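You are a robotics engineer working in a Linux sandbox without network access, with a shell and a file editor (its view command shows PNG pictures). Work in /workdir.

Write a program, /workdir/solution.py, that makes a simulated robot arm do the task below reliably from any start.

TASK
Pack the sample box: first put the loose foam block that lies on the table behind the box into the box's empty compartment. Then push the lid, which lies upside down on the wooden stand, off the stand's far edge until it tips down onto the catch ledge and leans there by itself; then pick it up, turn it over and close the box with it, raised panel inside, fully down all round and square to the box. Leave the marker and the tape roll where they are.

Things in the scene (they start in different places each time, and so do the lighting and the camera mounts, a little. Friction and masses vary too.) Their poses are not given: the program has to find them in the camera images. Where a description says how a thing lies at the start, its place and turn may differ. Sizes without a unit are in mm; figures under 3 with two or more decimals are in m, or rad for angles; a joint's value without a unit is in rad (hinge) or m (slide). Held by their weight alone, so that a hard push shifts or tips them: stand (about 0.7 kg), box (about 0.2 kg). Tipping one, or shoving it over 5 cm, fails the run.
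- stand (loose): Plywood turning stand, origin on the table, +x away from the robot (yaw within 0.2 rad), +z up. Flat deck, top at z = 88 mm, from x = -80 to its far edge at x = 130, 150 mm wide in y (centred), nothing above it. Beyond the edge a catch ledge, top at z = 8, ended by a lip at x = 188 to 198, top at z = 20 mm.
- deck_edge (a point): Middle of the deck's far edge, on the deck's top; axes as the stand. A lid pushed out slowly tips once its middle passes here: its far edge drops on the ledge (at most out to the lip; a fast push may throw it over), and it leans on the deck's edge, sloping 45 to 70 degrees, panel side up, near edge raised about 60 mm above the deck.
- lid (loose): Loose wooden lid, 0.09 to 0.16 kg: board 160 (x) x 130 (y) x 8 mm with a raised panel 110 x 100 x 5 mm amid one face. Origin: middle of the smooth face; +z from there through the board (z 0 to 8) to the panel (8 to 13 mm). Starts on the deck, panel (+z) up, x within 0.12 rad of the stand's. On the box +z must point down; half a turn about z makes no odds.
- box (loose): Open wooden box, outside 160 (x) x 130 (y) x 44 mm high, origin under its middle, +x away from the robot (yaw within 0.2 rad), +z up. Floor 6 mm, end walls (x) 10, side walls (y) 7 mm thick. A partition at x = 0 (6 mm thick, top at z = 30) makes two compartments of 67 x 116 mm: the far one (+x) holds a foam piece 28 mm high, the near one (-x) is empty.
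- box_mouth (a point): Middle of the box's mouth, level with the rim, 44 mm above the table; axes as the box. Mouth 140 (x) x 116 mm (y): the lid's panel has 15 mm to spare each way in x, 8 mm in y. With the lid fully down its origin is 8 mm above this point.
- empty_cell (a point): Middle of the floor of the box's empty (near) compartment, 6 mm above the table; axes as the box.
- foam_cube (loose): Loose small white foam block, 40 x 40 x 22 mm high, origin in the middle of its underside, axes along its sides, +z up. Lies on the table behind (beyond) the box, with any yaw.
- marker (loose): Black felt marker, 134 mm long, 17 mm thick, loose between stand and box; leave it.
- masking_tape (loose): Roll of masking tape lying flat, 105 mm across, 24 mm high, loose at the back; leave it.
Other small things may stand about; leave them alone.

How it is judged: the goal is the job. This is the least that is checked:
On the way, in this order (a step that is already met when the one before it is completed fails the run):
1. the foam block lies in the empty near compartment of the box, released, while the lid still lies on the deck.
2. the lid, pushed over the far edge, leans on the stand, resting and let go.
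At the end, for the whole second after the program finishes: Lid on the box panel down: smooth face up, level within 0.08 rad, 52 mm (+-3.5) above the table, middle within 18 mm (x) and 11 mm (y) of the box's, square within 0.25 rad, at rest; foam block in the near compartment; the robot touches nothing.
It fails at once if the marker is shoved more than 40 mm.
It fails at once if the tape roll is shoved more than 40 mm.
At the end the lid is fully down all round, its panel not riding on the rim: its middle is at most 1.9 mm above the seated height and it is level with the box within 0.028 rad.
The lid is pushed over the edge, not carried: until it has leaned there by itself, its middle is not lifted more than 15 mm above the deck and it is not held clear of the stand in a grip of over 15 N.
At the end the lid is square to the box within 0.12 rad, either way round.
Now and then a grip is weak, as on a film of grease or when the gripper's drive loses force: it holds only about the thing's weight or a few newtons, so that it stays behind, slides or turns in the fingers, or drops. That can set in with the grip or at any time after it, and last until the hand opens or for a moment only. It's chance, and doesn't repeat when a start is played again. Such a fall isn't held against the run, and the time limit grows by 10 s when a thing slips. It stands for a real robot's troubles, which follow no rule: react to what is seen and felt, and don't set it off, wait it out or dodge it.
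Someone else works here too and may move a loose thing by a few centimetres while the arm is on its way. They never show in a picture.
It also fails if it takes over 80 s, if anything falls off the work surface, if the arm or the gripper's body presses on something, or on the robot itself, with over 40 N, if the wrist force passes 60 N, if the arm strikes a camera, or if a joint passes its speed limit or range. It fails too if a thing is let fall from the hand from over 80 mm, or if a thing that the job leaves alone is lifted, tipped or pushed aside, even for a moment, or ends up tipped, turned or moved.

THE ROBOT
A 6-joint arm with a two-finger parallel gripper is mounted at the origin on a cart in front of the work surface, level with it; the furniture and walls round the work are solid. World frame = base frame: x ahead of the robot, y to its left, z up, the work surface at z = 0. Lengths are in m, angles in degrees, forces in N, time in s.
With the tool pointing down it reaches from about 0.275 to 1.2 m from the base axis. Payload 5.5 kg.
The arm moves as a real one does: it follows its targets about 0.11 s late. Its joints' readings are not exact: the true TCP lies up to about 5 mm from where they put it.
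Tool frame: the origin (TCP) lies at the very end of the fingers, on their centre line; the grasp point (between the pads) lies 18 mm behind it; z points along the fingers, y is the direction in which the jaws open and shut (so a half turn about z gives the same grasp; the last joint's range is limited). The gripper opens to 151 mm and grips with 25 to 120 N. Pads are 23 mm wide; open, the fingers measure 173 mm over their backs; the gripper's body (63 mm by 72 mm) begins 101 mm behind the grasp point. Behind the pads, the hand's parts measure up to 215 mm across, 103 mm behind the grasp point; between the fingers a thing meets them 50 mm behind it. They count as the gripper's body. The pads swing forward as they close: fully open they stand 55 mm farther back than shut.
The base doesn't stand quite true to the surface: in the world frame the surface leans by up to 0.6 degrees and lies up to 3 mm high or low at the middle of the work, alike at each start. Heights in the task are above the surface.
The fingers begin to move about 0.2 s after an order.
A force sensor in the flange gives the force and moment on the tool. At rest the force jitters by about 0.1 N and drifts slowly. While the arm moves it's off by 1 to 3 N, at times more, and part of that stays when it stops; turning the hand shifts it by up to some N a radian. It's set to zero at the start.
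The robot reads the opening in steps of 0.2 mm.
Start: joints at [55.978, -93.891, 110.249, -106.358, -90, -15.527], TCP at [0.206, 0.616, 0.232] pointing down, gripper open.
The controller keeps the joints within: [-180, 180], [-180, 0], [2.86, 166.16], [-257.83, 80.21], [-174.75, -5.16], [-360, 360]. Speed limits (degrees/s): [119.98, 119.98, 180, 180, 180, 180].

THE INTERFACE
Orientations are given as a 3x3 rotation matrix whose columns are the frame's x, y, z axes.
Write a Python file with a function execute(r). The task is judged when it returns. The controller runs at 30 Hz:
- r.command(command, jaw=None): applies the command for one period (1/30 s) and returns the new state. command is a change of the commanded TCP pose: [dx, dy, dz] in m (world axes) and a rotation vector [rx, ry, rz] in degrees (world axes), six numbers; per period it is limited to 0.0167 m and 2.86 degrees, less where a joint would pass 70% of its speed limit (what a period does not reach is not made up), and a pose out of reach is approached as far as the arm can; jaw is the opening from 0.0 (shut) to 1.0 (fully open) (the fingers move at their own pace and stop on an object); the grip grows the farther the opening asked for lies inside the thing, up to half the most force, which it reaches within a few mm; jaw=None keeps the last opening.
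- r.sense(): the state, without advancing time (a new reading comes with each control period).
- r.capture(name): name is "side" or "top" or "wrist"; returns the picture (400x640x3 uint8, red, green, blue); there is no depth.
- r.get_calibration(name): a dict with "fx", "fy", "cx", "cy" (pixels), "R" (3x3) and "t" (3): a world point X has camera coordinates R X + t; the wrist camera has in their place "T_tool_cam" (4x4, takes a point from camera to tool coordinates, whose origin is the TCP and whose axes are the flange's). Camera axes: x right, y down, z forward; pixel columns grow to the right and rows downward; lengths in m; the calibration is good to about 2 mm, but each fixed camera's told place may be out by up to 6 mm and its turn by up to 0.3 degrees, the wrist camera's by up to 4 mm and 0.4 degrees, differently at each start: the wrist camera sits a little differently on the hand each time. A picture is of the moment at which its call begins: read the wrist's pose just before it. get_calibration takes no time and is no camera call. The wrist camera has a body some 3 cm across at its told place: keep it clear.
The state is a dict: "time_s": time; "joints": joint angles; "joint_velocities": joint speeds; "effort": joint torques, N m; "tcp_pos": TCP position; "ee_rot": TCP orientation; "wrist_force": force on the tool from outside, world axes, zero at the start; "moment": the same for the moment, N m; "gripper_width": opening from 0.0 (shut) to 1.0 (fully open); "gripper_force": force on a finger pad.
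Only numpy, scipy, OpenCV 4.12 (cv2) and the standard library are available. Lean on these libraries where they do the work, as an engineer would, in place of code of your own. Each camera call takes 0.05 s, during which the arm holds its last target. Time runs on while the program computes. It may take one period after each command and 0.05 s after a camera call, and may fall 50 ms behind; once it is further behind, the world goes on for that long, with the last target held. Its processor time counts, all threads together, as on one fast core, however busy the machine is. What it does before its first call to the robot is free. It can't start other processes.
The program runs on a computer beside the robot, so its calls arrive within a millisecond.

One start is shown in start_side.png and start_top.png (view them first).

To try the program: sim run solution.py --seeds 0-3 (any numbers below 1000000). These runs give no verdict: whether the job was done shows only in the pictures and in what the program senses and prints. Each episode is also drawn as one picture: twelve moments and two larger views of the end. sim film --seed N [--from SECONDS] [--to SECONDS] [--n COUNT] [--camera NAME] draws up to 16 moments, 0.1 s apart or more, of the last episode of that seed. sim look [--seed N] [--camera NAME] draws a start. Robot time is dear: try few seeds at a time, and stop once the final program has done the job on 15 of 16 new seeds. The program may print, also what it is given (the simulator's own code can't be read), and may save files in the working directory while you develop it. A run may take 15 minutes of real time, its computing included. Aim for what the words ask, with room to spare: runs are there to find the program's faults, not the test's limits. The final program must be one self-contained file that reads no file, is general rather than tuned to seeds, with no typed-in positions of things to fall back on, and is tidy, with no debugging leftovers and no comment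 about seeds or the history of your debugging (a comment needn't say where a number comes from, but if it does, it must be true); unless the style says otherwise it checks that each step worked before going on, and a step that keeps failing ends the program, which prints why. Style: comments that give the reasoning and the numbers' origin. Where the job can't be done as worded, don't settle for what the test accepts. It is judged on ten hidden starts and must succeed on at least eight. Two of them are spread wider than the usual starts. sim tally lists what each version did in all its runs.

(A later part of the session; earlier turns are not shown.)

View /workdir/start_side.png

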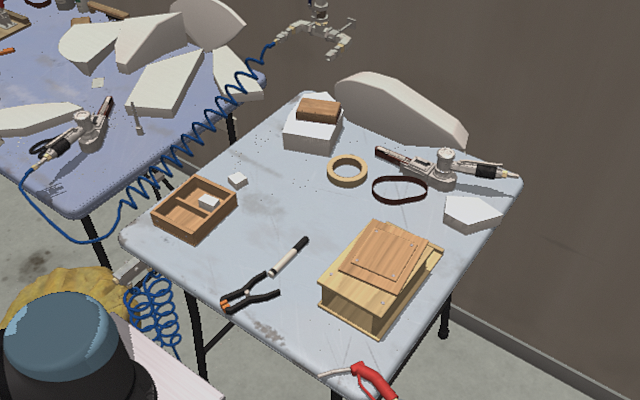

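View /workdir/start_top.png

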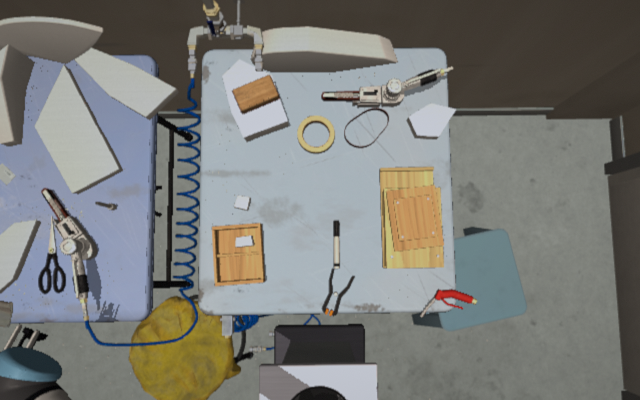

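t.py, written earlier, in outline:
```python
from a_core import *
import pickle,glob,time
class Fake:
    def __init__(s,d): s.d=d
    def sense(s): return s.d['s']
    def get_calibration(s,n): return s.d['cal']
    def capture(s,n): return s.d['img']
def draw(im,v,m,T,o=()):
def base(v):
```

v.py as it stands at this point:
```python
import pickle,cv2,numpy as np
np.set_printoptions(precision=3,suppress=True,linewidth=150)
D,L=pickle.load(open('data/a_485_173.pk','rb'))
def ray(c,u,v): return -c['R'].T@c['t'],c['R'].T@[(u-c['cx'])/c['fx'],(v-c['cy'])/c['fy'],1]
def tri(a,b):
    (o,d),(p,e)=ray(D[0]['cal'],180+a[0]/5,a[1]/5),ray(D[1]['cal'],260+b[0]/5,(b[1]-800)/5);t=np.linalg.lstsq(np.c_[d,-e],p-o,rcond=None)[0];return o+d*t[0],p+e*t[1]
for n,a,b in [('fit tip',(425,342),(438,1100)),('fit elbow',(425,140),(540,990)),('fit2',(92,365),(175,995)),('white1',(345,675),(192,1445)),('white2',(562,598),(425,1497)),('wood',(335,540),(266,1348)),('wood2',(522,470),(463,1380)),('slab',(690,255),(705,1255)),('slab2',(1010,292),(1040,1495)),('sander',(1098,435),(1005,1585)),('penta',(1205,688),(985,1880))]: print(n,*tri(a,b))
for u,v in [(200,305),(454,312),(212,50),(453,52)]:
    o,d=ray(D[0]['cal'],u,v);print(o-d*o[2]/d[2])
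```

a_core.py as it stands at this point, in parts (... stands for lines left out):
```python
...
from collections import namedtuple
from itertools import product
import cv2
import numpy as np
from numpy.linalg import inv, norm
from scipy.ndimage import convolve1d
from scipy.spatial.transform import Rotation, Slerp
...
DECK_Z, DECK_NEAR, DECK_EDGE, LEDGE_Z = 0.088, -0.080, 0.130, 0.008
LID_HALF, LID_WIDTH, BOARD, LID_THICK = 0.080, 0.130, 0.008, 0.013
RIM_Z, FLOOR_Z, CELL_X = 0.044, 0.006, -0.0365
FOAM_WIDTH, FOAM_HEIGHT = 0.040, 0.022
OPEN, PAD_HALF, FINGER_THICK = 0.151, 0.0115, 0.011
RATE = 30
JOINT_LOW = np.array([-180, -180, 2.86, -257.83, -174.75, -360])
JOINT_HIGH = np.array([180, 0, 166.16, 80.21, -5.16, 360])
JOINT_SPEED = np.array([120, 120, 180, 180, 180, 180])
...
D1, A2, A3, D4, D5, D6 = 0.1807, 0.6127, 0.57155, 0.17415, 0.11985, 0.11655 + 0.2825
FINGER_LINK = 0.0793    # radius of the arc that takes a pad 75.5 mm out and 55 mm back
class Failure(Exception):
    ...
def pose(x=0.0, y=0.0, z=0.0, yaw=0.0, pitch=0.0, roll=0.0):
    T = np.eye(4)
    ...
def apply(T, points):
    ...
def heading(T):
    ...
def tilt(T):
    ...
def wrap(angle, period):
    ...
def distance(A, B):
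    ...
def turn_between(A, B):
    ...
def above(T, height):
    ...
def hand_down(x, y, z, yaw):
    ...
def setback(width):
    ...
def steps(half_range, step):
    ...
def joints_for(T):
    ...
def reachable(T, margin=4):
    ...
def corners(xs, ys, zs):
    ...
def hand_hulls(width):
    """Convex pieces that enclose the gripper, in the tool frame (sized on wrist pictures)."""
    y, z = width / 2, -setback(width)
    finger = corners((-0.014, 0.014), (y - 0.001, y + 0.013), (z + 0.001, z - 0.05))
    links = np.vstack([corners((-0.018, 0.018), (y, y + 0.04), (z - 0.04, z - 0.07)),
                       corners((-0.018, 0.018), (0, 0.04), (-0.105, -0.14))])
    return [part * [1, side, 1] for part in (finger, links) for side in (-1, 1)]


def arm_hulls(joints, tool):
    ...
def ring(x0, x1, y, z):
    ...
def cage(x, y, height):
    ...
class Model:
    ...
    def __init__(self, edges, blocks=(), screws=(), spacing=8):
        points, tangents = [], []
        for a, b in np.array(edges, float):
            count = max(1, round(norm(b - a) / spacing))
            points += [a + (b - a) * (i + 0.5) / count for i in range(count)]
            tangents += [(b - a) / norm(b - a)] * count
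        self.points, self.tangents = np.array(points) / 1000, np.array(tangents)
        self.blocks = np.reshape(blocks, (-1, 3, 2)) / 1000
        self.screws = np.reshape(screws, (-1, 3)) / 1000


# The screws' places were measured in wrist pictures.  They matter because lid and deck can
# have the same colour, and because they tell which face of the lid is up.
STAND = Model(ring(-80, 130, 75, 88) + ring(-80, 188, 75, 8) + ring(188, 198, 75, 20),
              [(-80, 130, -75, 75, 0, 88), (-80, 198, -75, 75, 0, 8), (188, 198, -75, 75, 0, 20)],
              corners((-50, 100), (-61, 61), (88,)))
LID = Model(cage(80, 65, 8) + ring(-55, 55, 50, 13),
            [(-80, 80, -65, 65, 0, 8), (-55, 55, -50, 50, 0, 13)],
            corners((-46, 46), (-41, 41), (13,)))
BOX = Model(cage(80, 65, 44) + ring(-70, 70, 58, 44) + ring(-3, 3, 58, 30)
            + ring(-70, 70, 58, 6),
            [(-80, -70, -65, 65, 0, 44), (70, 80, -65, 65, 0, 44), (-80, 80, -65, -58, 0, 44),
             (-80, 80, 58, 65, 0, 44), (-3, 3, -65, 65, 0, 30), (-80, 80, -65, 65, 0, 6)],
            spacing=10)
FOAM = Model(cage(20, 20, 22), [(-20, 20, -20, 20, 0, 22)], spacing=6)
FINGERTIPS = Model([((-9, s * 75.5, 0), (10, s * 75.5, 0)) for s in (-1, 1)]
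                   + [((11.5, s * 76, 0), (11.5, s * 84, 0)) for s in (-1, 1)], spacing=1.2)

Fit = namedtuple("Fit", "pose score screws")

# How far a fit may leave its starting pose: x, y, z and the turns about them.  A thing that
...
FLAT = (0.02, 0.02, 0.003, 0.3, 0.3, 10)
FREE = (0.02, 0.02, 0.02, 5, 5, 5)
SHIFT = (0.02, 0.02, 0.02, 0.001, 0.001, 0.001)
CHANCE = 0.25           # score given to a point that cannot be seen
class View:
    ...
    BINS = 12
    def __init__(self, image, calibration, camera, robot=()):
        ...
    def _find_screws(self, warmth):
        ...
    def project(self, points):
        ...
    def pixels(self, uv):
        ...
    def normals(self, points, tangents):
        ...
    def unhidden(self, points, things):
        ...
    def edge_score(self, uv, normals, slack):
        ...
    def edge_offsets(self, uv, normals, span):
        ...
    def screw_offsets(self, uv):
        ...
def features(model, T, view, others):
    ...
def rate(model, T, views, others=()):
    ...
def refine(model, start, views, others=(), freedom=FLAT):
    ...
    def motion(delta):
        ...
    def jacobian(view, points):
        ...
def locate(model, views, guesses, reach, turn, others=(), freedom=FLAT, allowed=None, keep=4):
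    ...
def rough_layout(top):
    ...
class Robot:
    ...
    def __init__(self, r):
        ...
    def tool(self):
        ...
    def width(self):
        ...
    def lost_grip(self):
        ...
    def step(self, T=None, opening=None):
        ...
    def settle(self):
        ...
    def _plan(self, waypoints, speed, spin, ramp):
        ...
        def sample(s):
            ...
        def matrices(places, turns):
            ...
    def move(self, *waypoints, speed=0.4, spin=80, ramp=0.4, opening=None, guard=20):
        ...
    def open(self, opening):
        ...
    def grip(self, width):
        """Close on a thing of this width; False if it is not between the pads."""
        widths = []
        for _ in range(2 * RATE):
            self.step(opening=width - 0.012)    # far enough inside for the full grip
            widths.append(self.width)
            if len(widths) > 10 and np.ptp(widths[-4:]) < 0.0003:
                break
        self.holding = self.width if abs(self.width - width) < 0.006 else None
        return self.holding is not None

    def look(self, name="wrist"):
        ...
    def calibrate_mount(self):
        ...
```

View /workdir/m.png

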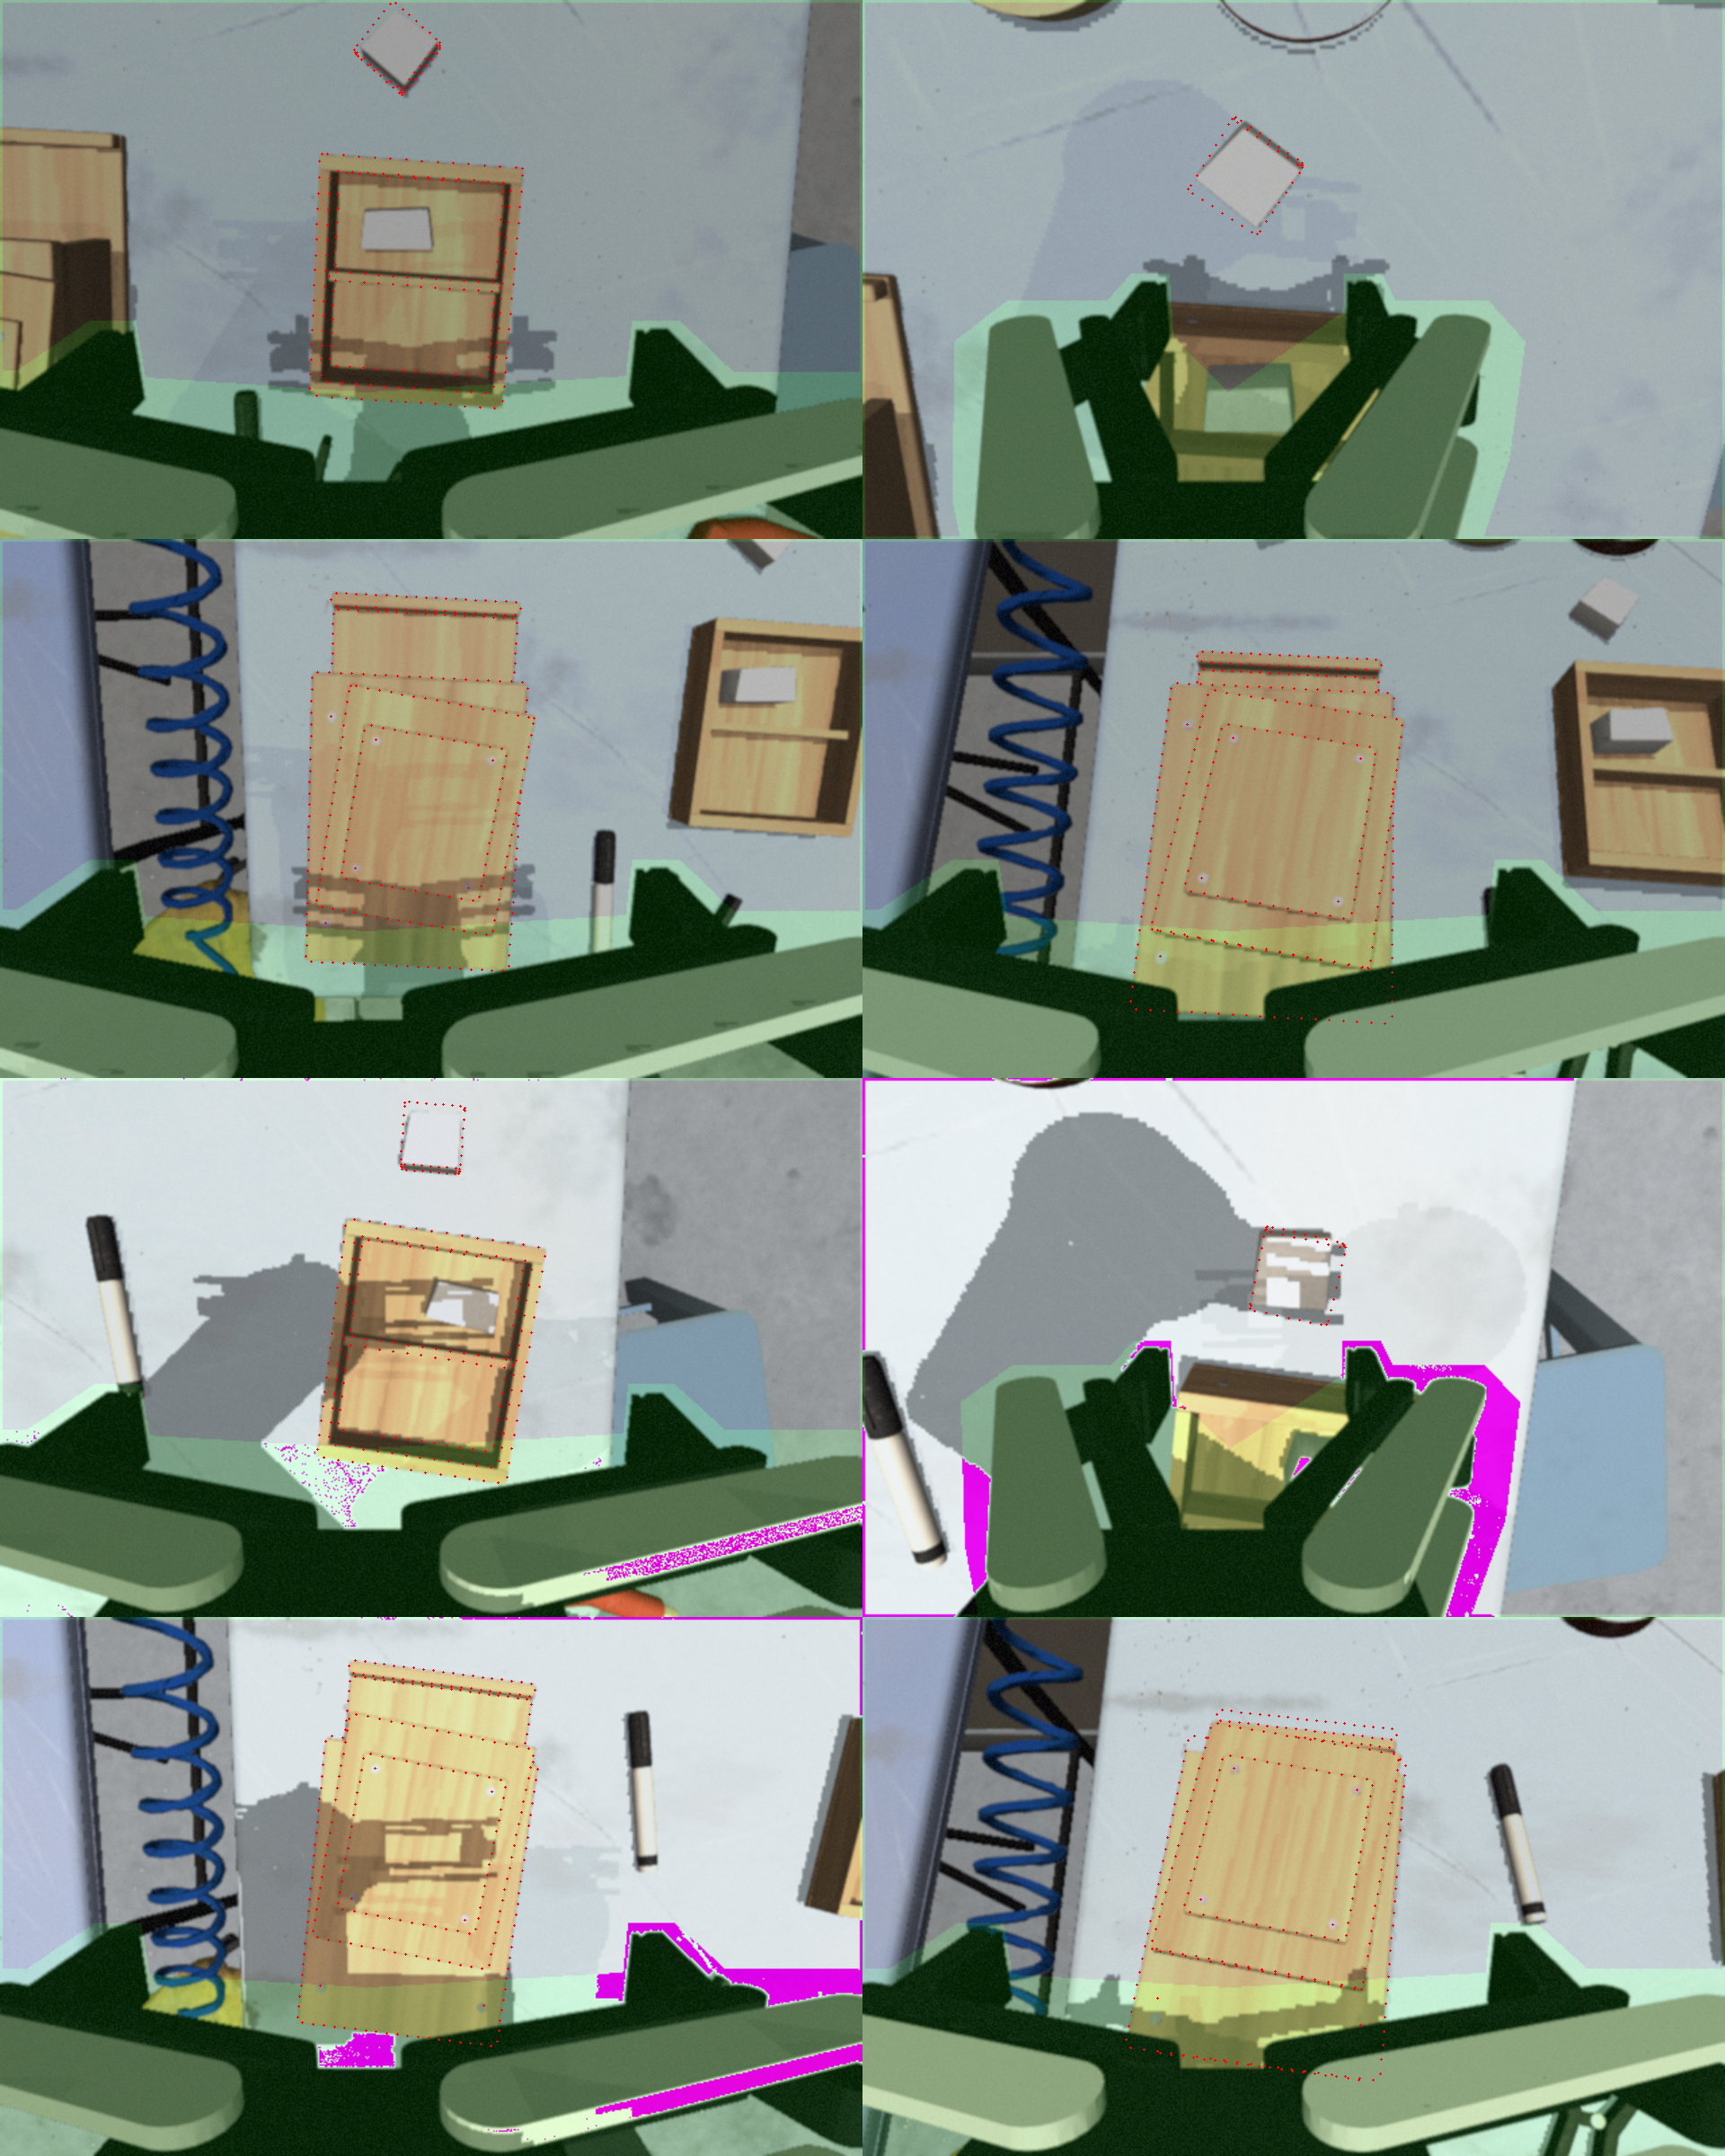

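```bash
cd /workdir; cat > v.py <<'E'
from t import *
O=[]
for f,c in(('data/a_485_173.pk',(.684,-.104,-38)),('data/a_492_165.pk',(.660,-.252,-5))):
    D,L=pickle.load(open(f,'rb'));F=Fake(D[2]);R=Robot(F);R.calibrate_mount()
    for k in (3,6,12 if '485' in f else 18):
        F.d=D[k];v=R.look();g=apply(pose(c[0],c[1],.023,c[2]),corners(-steps(.03,.000125),-steps(.03,.000125),[0]));n=int(len(g)**.5)
        im=cv2.remap(v.image,v.project(g).reshape(n,n,2).astype(np.float32),None,cv2.INTER_CUBIC);cv2.rectangle(im,(80,80),(400,400),(255,0,0));O.append(im)
cv2.imwrite('m.png',np.vstack([np.hstack(O[i:i+3]) for i in (0,3)])[...,::-1])
E
python3 v.py
```

View /workdir/m.png

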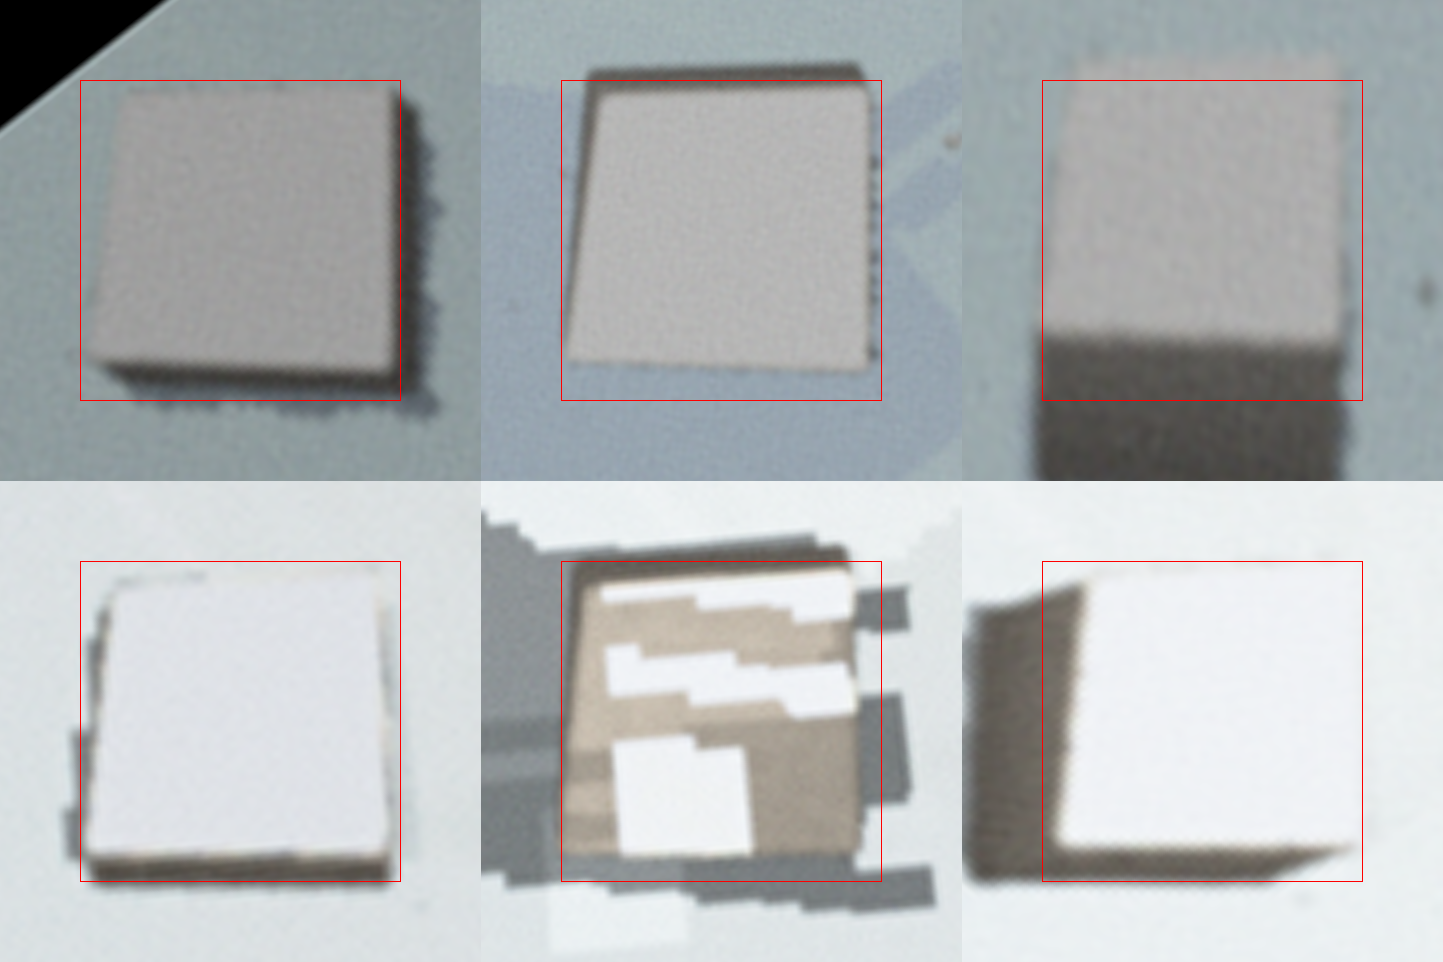

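```bash
cd /workdir; python3 - <<'E'
s=open('a_core.py').read()
s=s.replace('corners((-46, 46), (-41, 41), (13,))','corners((-45, 45), (-40, 40), (13,))')
s=s.replace('FOAM = Model(cage(20, 20, 22), [(-20, 20, -20, 20, 0, 22)], spacing=6)','''# The block is roughly cut; its outline measures about 35 mm in the pictures.
FOAM = Model(cage(17.5, 17.5, 22), [(-17.5, 17.5, -17.5, 17.5, 0, 22)], spacing=5)''')
s=s.replace('''    links = np.vstack([corners((-0.018, 0.018), (y, y + 0.04), (z - 0.04, z - 0.07)),
                       corners((-0.018, 0.018), (0, 0.04), (-0.105, -0.14))])
    return [part * [1, side, 1] for part in (finger, links) for side in (-1, 1)]''','''    links = np.vstack([corners((-0.016, 0.016), (y + 0.004, y + 0.038), (z - 0.042, z - 0.07)),
                       corners((-0.016, 0.016), (0.006, 0.04), (-0.128, -0.15))])
    palm = corners((-0.018, 0.018), (0, 0.045), (-0.134, -0.17))
    return [part * [1, side, 1] for part in (finger, links, palm) for side in (-1, 1)]''')
s=s.replace('''        widths = []
        for _ in range(2 * RATE):
            self.step(opening=width - 0.012)    # far enough inside for the full grip
''','''        widths, rest = [], self.state["wrist_force"]
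        for _ in range(2 * RATE):
            # The pads swing forward as they close: give way if they run into something.
            blocked = (rest - self.state["wrist_force"]) @ self.target[:3, 2] > 8
            self.step(self.target @ pose(z=-0.001 * blocked), width - 0.016)
''').replace("abs(self.width - width) < 0.006 else","abs(self.width - width) < 0.009 else")
open('a_core.py','w').write(s)
E
cat > b_job.py <<'E'


# ----------------------------------------------------------------------------------- job

TRIES = 4
SURE = 0.45
MOVED = 0.06
TRAVEL_Z = 0.20
TURN_YAW = -55


def leaning_pose(slope):
    """The lid in the stand's frame, its foot on the ledge and its back on the deck's edge."""
    foot_x = DECK_EDGE + (DECK_Z - LEDGE_Z) / np.tan(np.radians(slope))
    return pose(foot_x, 0, LEDGE_Z, pitch=slope) @ pose(x=-LID_HALF)


def edge_grip(angle):
    return pose(-0.056, 0, 0.001, pitch=90 - angle) @ pose(z=0.011 + setback(LID_WIDTH))


class Job:
    def __init__(self, r):
        self.robot = Robot(r)
        self.robot.calibrate_mount()
        self.stand, self.box = rough_layout(self.robot.look("top"))
        self.side_fix = np.eye(4)
        self.overshoot = 0.005

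    def track(self, model, views, last, others=(), turn=12, freedom=FLAT):
        near = locate(model, views, [last], 0.006, 3, others, freedom, keep=2)
        if near.score > 0.65:
            return near
        far = locate(model, views, [last], MOVED, turn, others, freedom)
        return far if far.score > near.score + 0.05 else near

    def travel(self, T, opening=OPEN):
        robot = self.robot
        path = [T]
        if norm(robot.target[:2, 3] - T[:2, 3]) > 0.1:
            path = [above(P, max(0, TRAVEL_Z - P[2, 3])) for P in (robot.target, T)] + path
        if not robot.move(*path, opening=opening):
            raise Failure("the hand ran into something on its way")

    def survey_box(self):
        self.travel(hand_down(*apply(self.box, [0.04, 0, 0.24]), heading(self.box)))
        view = self.robot.look()
        fit = locate(BOX, [view], [self.box], MOVED, 18)
        if fit.score < SURE:
            raise Failure("the box is not to be seen")
        self.box = fit.pose
        return view

    def find_foam(self, view):
        things = [(BOX, self.box)]
        packed = locate(FOAM, [view], [self.box @ pose(CELL_X, 0, FLOOR_Z)], (0.012, 0.036), 45, things)
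        top = apply(packed.pose, corners(steps(0.012, 0.004), steps(0.012, 0.004), [FOAM_HEIGHT]))
        if packed.score > SURE and view.wood[view.pixels(view.project(top))].mean() < 0.5:
            return None
        fit = locate(FOAM, [view], [self.box @ pose(0.18)], (0.08, 0.12), 45, things)
        if fit.score < 0.4:
            raise Failure("the foam block is not to be seen")
        return fit.pose

    def pick_foam(self, foam):
        robot = self.robot
        for _ in range(TRIES):
            yaw = heading(self.box) + wrap(heading(foam) - heading(self.box), 90)
            robot.move(hand_down(*foam[:2, 3], foam[2, 3] + 0.055, yaw), opening=0.075)
            last, foam = foam, self.track(FOAM, [robot.look()], foam, [(BOX, self.box)], 45).pose
            if distance(last, foam) < 0.008:
                break
        grip = hand_down(*foam[:2, 3], foam[2, 3] + 0.005 - setback(FOAM_WIDTH), yaw + wrap(heading(foam) - yaw, 90))
        return robot.move(grip, speed=0.08, ramp=0.25, guard=6) and robot.grip(FOAM_WIDTH)

    def place_foam(self):
        robot = self.robot
        cell = hand_down(CELL_X, 0, FLOOR_Z + 0.005 - setback(FOAM_WIDTH), 0)
        path = [above(robot.target, 0.075 - robot.target[2, 3])]
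        for _ in range(TRIES):
            if not robot.move(*path, above(self.box @ cell, 0.06), speed=0.3):
                return
            path = []
            last, self.box = self.box, self.track(BOX, [robot.look()], self.box, [(FOAM, robot.tool @ pose(z=0.002, pitch=180))]).pose
            if distance(last, self.box) < 0.006:
                break
        robot.move(above(self.box @ cell, 0.002), speed=0.08, ramp=0.3, guard=5)

    def pack_foam(self):
        robot = self.robot
        for _ in range(TRIES + 1):
            foam = self.find_foam(self.survey_box())
            if foam is None:
                return
            if self.pick_foam(foam):
                self.place_foam()
            robot.open(0.056)
            robot.move(above(robot.target, 0.06), ramp=0.25)
        raise Failure("the foam block does not get into the box")

    def survey_stand(self):
        self.travel(hand_down(*apply(self.stand, [0.035, 0, 0.27]), heading(self.stand)))
        view = self.robot.look()
        self.stand = locate(STAND, [view], [self.stand], MOVED, 18).pose
        lid = locate(LID, [view], [self.stand @ pose(0.05, 0, DECK_Z)], (0.075, 0.05), 14)
        self.stand = self.track(STAND, [view], self.stand, [(LID, lid.pose)]).pose
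        return lid.pose

    def push_lid(self, lid):
        robot = self.robot
        for _ in range(TRIES):
            robot.move(hand_down(*apply(lid, [-0.02, 0, 0.03]), heading(self.stand)), opening=OPEN)
            view = robot.look()
            last, lid = lid, self.track(LID, [view], lid).pose
            self.stand = self.track(STAND, [view], self.stand, [(LID, lid)]).pose
            if distance(last, lid) < 0.01:
                break
        opening = 0.08
        rear = apply(inv(self.stand) @ lid, corners([-LID_HALF], (-0.05, 0.05), [0]))
        x, y, z = rear[:, 0].min() - 0.008, rear[:, 1].mean(), DECK_Z - setback(opening)

        def fingers(x, y, z):
            return self.stand @ hand_down(x - PAD_HALF, y, z, 0)

        robot.move(fingers(x, y, z + 0.03), opening=opening, speed=0.2, ramp=0.3)
        robot.move(fingers(x, y, z + 0.005), speed=0.06, ramp=0.2, guard=5)
        t = robot.move(fingers(x, y, z - 0.004), speed=0.015, ramp=0.1, guard=3)
        print('touch', t, (inv(self.stand) @ robot.tool)[2, 3] - z)
        z = (inv(self.stand) @ robot.tool)[2, 3] + 0.0025
        end = DECK_EDGE - LID_HALF + self.overshoot
        robot.move(fingers(x, y, z), fingers(end - 0.012, y, z), speed=0.05, ramp=0.15, guard=12)
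        robot.move(fingers(end, y, z), speed=0.02, ramp=0.1, guard=8)
        robot.move(fingers(end - 0.025, y, z + 0.01), self.stand @ leaning_pose(60) @ edge_grip(22) @ pose(z=-0.06), opening=OPEN, speed=0.1, spin=60)
        return self.see_leaning()

    def see_leaning(self):
        view = self.robot.look()
        fit = locate(LID, [view], [self.stand @ leaning_pose(s) for s in range(54, 73, 2)], (0.002, 0.03), 0, [(STAND, self.stand)], (0.004, 0.02, 0.004, 1, 2, 4))
        return fit.pose

    def turn_lid(self, lid):
        robot = self.robot
        angle = next(a for a in range(27, 0, -1) if all(reachable(lid @ edge_grip(a) @ pose(z=-d), 3) for d in (0, 0.03)))
        grip = lid @ edge_grip(angle)
        print('angle', angle, joints_for(grip))
        robot.move(grip @ pose(z=-0.03), grip, speed=0.08, ramp=0.3, guard=8)
        if not robot.grip(LID_WIDTH):
            raise Failure('grip')
        held = self.see_held(inv(edge_grip(angle)))
        path = [self.stand @ T @ inv(held) for T in (
            pose(-0.002, 0, 0.025) @ inv(self.stand) @ robot.target @ held,
            pose(0.135, 0, 0.185, 0, 80), pose(0.09, 0, 0.185, 0.15 * TURN_YAW, 100),
            pose(0.05, 0, 0.165, 0.6 * TURN_YAW, 135), pose(0.03, 0, 0.13, TURN_YAW, 165))]
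        if not robot.move(*path, speed=0.2, spin=70, guard=15):
            raise Failure('turn')
        held = self.see_held(held)
        T = pose(0.03, 0, 0, TURN_YAW, 178 - max(0, 20 - angle)) @ inv(held)
        low = min(apply(T @ held, LID.points)[:, 2].min(), apply(T, corners((-PAD_HALF, PAD_HALF), [0], [-setback(LID_WIDTH)]))[:, 2].min())
        T = self.stand @ above(T, DECK_Z - low)
        if robot.move(above(T, 0.005), speed=0.08, spin=40, ramp=0.25, guard=6):
            t = robot.move(above(T, -0.004), speed=0.015, ramp=0.1, guard=3)
            print('touch', t, robot.tool[2, 3] - T[2, 3])
        robot.open(OPEN)
        lid = self.stand @ pose(0.03, 0, DECK_Z + LID_THICK, TURN_YAW, 180)
        robot.move(above(robot.target, 0.03), lid @ pose(z=-0.08))
        return self.track(LID, [robot.look()], lid).pose

    def see_held(self, held):
        view, tool = self.robot.look(), self.robot.tool
        view.camera = self.robot.mount
        fit = locate(LID, [view], [held], (0.005, 0.001), 0, freedom=(0.005, 0.001, 0.005, 0.5, 4, 0.5), keep=2)
        print('held', (inv(held) @ fit.pose)[:3, 3], turn_between(held, fit.pose))
        return fit.pose

    def side_view(self):
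        view = self.robot.look("side")
        view.camera = self.side_fix @ view.camera
        return view

    def close_box(self, lid):
        robot = self.robot
        top_grip = pose(z=BOARD + setback(LID_WIDTH))
        for _ in range(TRIES):
            robot.move(lid @ pose(z=0.015))
            last, lid = lid, self.track(LID, [robot.look()], lid).pose
            if distance(last, lid) < 0.005:
                break
        if not (robot.move(lid @ top_grip, speed=0.08, ramp=0.25, guard=6) and robot.grip(LID_WIDTH)):
            raise Failure('grip2')
        held = inv(top_grip)
        seat = pose(z=RIM_Z + BOARD, pitch=180)
        up = above(robot.target, 0.03)
        over = self.box @ seat @ top_grip
        if not robot.move(up, above(over, up[2, 3] - over[2, 3]), above(over, 0.03), speed=0.3):
            raise Failure('carry')
        held = self.see_held(held)
        self.track(BOX, [self.side_view()], self.box, [(LID, robot.tool @ held), (STAND, self.stand)])
        T = self.box @ seat @ inv(held)
        if robot.move(above(T, 0.008), speed=0.08, ramp=0.25, guard=6):
            t = robot.move(above(T, -0.004), speed=0.015, ramp=0.1, guard=3)
            print('touch', t, robot.tool[2, 3] - T[2, 3])
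        robot.open(OPEN)
        robot.move(above(robot.target, 0.04), self.box @ hand_down(-0.03, 0, 0.16, 0))
        view = robot.look()
        lid = self.track(LID, [view], self.box @ seat).pose
        print('final', (inv(self.box) @ lid)[:3, 3], turn_between(self.box @ seat, lid))
        self.track(BOX, [view, self.side_view()], self.box, [(LID, lid), (STAND, self.stand)])

    def run(self):
        self.pack_foam()
        fit = locate(BOX, [self.robot.look("side")], [self.box], 0.02, 0, [(STAND, self.stand)], (0.01, 0.01, 0.003, 0.1, 0.1, 0.3))
        self.side_fix = self.box @ inv(fit.pose)
        self.close_box(self.turn_lid(self.push_lid(self.survey_stand())))


def execute(r):
    try:
        Job(r).run()
    except Failure as reason:
        print(f"Stopped: {reason}.")
E
cat > c_dev.py <<'E'

# ---- development wrapper
import pickle,os
np.set_printoptions(precision=4,suppress=True,linewidth=150)
_exec,_locate,_vinit=execute,locate,View.__init__
_F=[];_L=[];_V=[];_R=[None]
def _vi(s,image,cal,camera,robot=()):
    _vinit(s,image,cal,camera,robot);s.id=len(_V);_V.append((image,cal,camera,robot,_R[0].sense()))
View.__init__=_vi
_N={id(v):k for k,v in list(globals().items()) if isinstance(v,Model)}
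def locate(model,views,guesses,reach,turn,others=(),*a,**k):
    f=_locate(model,views,guesses,reach,turn,others,*a,**k)
    _F.append(dict(t=_R[0].sense()['time_s'],m=_N[id(model)],v=[(v.id,v.camera.copy()) for v in views],T=f.pose,score=f.score,screws=f.screws,o=[(_N[id(m)],T) for m,T in others],g=guesses,reach=reach))
    return f
class _P:
    def __init__(s,r): s.r=r
    def __getattr__(s,n): return getattr(s.r,n)
    def command(s,c,jaw=None):
        if '_fault' in globals(): jaw=_fault(_L,jaw)
        st=s.r.command(c,jaw);_L.append(st);return st
def execute(r):
    _R[0]=r
    try: _exec(_P(r))
    finally:
        n=len([f for f in os.listdir('data') if f.startswith('r')]);print('log',n,'t',r.sense()['time_s'])
        pickle.dump((_F,_V,_L),open('data/r%d.pk'%n,'wb'))
E
cat > show.py <<'E'
import sys,pickle
from a_core import *
import a_core
np.set_printoptions(precision=4,suppress=True,linewidth=150)
F,V,L=pickle.load(open('data/r%s.pk'%sys.argv[1],'rb'));t0=float(sys.argv[2]) if len(sys.argv)>2 else 0;t1=float(sys.argv[3]) if len(sys.argv)>3 else 999
O={};best={}
for f in F[1:]:
    if not t0<=f['t']<=t1: continue
    T=f['T'];print('%5.1f %-6s v%s'%(f['t'],f['m'],[i for i,_ in f['v']]),T[:3,3],'yaw %.1f tilt %.1f sc %.2f %d'%(heading(T),tilt(T),f['score'],f['screws']),f['reach'])
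    for i,c in f['v']:
        if (i,f['m']) not in best or best[i,f['m']][0]['score']<f['score']: best[i,f['m']]=f,c
for (i,m),(f,c) in best.items():
    v=View(V[i][0],V[i][1],V[i][2],V[i][3]);v.camera=c
    if i not in O:
        O[i]=v.image.copy();cv2.drawContours(O[i],cv2.findContours(v.covered.astype(np.uint8),cv2.RETR_LIST,1)[0],-1,(0,160,0));cv2.putText(O[i],'v%d t%.1f'%(i,f['t']),(5,390),0,.6,(255,255,0),2)
    p,t,h=features(getattr(a_core,m),f['T'],v,[(getattr(a_core,n),T) for n,T in f['o']])
    for u in v.project(np.vstack([p,h])): cv2.circle(O[i],tuple(np.clip(u+.5,-9,999).astype(int).tolist()),1,(255,0,0) if m in('LID','FOAM') else (0,0,255),-1)
I=[O[k] for k in sorted(O)][:15];I+=[I[0]*0]*(-len(I)%3)
cv2.imwrite('m.png',np.vstack([np.hstack(I[i:i+3]) for i in range(0,len(I),3)])[...,::-1])
E
cat > mk.sh <<'E'
cat a_core.py b_job.py > solution.py; cat solution.py c_dev.py > dev.py
E
sh mk.sh; sim run dev.py --seeds 0; python3 show.py 0
```

View /workdir/m.png

```text
seed 0: ran (36.48 s, 1.05 s of it while the program computed)
  peaks (forces smoothed over 0.04 s; joint_speed as a share of its limit): {'wrist_N': 37.46, 'joint_speed': 0.6}
  printed:
    touch False 0.0032561739352185842
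    angle 27 [ -51.2439  -85.0789  157.9108 -208.1331  -53.7716 -210.9283]
    held [0.0005 0.0001 0.0013] [-0.0794 -0.4133  0.0537]
    held [-0.001  -0.0002 -0.0003] [ 0.096  -0.1621  0.0309]
    touch False 0.00017501906619851737
    held [-0.0004 -0.0003  0.0009] [ 0.0157 -0.6334  0.0109]
    touch False 0.0016299343497991788
    final [ 0.0007 -0.0005  0.0523] [-0.018   0.0408  0.0202]
    log 0 t 35.1333
seed 0 drawn, picture: /workdir/pics/film_7_0.png
1 run
  2.4 BOX    v[2] [0.4702 0.1975 0.0004] yaw -3.2 tilt 0.1 sc 0.75 0 0.06
  2.4 FOAM   v[2] [0.4214 0.2304 0.0066] yaw -3.0 tilt 0.1 sc 0.42 0 (0.012, 0.036)
  2.5 FOAM   v[2] [0.6142 0.1851 0.0006] yaw 40.8 tilt 0.1 sc 0.66 0 (0.08, 0.12)
  3.6 FOAM   v[3] [0.6124 0.1873 0.0009] yaw 39.2 tilt 0.1 sc 0.54 0 0.006
  3.7 FOAM   v[3] [0.6124 0.1873 0.0009] yaw 39.2 tilt 0.1 sc 0.54 0 0.06
  6.9 BOX    v[4] [0.4693 0.1995 0.0001] yaw -3.0 tilt 0.2 sc 0.72 0 0.006
 10.2 BOX    v[5] [0.4701 0.1975 0.0003] yaw -3.1 tilt 0.3 sc 0.76 0 0.06
 10.2 FOAM   v[5] [0.4348 0.1989 0.0061] yaw -2.6 tilt 0.3 sc 0.65 0 (0.012, 0.036)
 10.3 BOX    v[6] [ 0.4608  0.2037 -0.0008] yaw -3.1 tilt 0.3 sc 0.79 0 0.02
 12.0 STAND  v[7] [ 0.5077 -0.1487  0.0016] yaw -4.5 tilt 0.3 sc 0.81 3 0.06
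 12.1 LID    v[7] [ 0.5685 -0.1467  0.0904] yaw 1.6 tilt 0.3 sc 0.80 4 (0.075, 0.05)
 12.1 STAND  v[7] [ 0.5079 -0.1488  0.0011] yaw -4.5 tilt 0.5 sc 0.88 3 0.006
 13.1 LID    v[8] [ 0.5681 -0.1448  0.0902] yaw 1.6 tilt 0.4 sc 0.79 4 0.006
 13.1 STAND  v[8] [ 0.5075 -0.1471 -0.0006] yaw -4.6 tilt 0.7 sc 0.80 3 0.006
 19.8 LID    v[9] [ 0.6431 -0.1593  0.0796] yaw -5.0 tilt 61.6 sc 0.75 0 (0.002, 0.03)
 21.5 LID    v[10] [0.0254 0.0001 0.0056] yaw 0.1 tilt 63.4 sc 0.45 0 (0.005, 0.001)
 24.2 LID    v[11] [ 0.0252 -0.0001  0.0045] yaw 0.1 tilt 63.6 sc 0.64 0 (0.005, 0.001)
 27.6 LID    v[12] [ 0.5391 -0.1537  0.1023] yaw -60.2 tilt 179.3 sc 0.64 0 0.006
 27.7 LID    v[12] [ 0.5391 -0.1537  0.1023] yaw -60.2 tilt 179.3 sc 0.64 0 0.06
 28.6 LID    v[13] [ 0.5393 -0.153   0.1016] yaw -60.3 tilt 179.3 sc 0.63 0 0.006
 28.8 LID    v[13] [ 0.5393 -0.153   0.1016] yaw -60.3 tilt 179.3 sc 0.63 0 0.06
 32.2 LID    v[14] [-0.0004 -0.0003 -0.0409] yaw 0.0 tilt 0.6 sc 0.69 0 (0.005, 0.001)
 32.2 BOX    v[15] [0.4702 0.1988 0.0001] yaw -3.5 tilt 0.3 sc 0.59 0 0.006
 32.2 BOX    v[15] [0.4702 0.1988 0.0001] yaw -3.5 tilt 0.3 sc 0.59 0 0.06
 35.1 LID    v[16] [0.4705 0.197  0.0526] yaw -3.1 tilt 179.8 sc 0.77 0 0.006
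 35.1 BOX    v[16, 17] [0.47   0.1984 0.0008] yaw -3.1 tilt 0.3 sc 0.75 0 0.006
```

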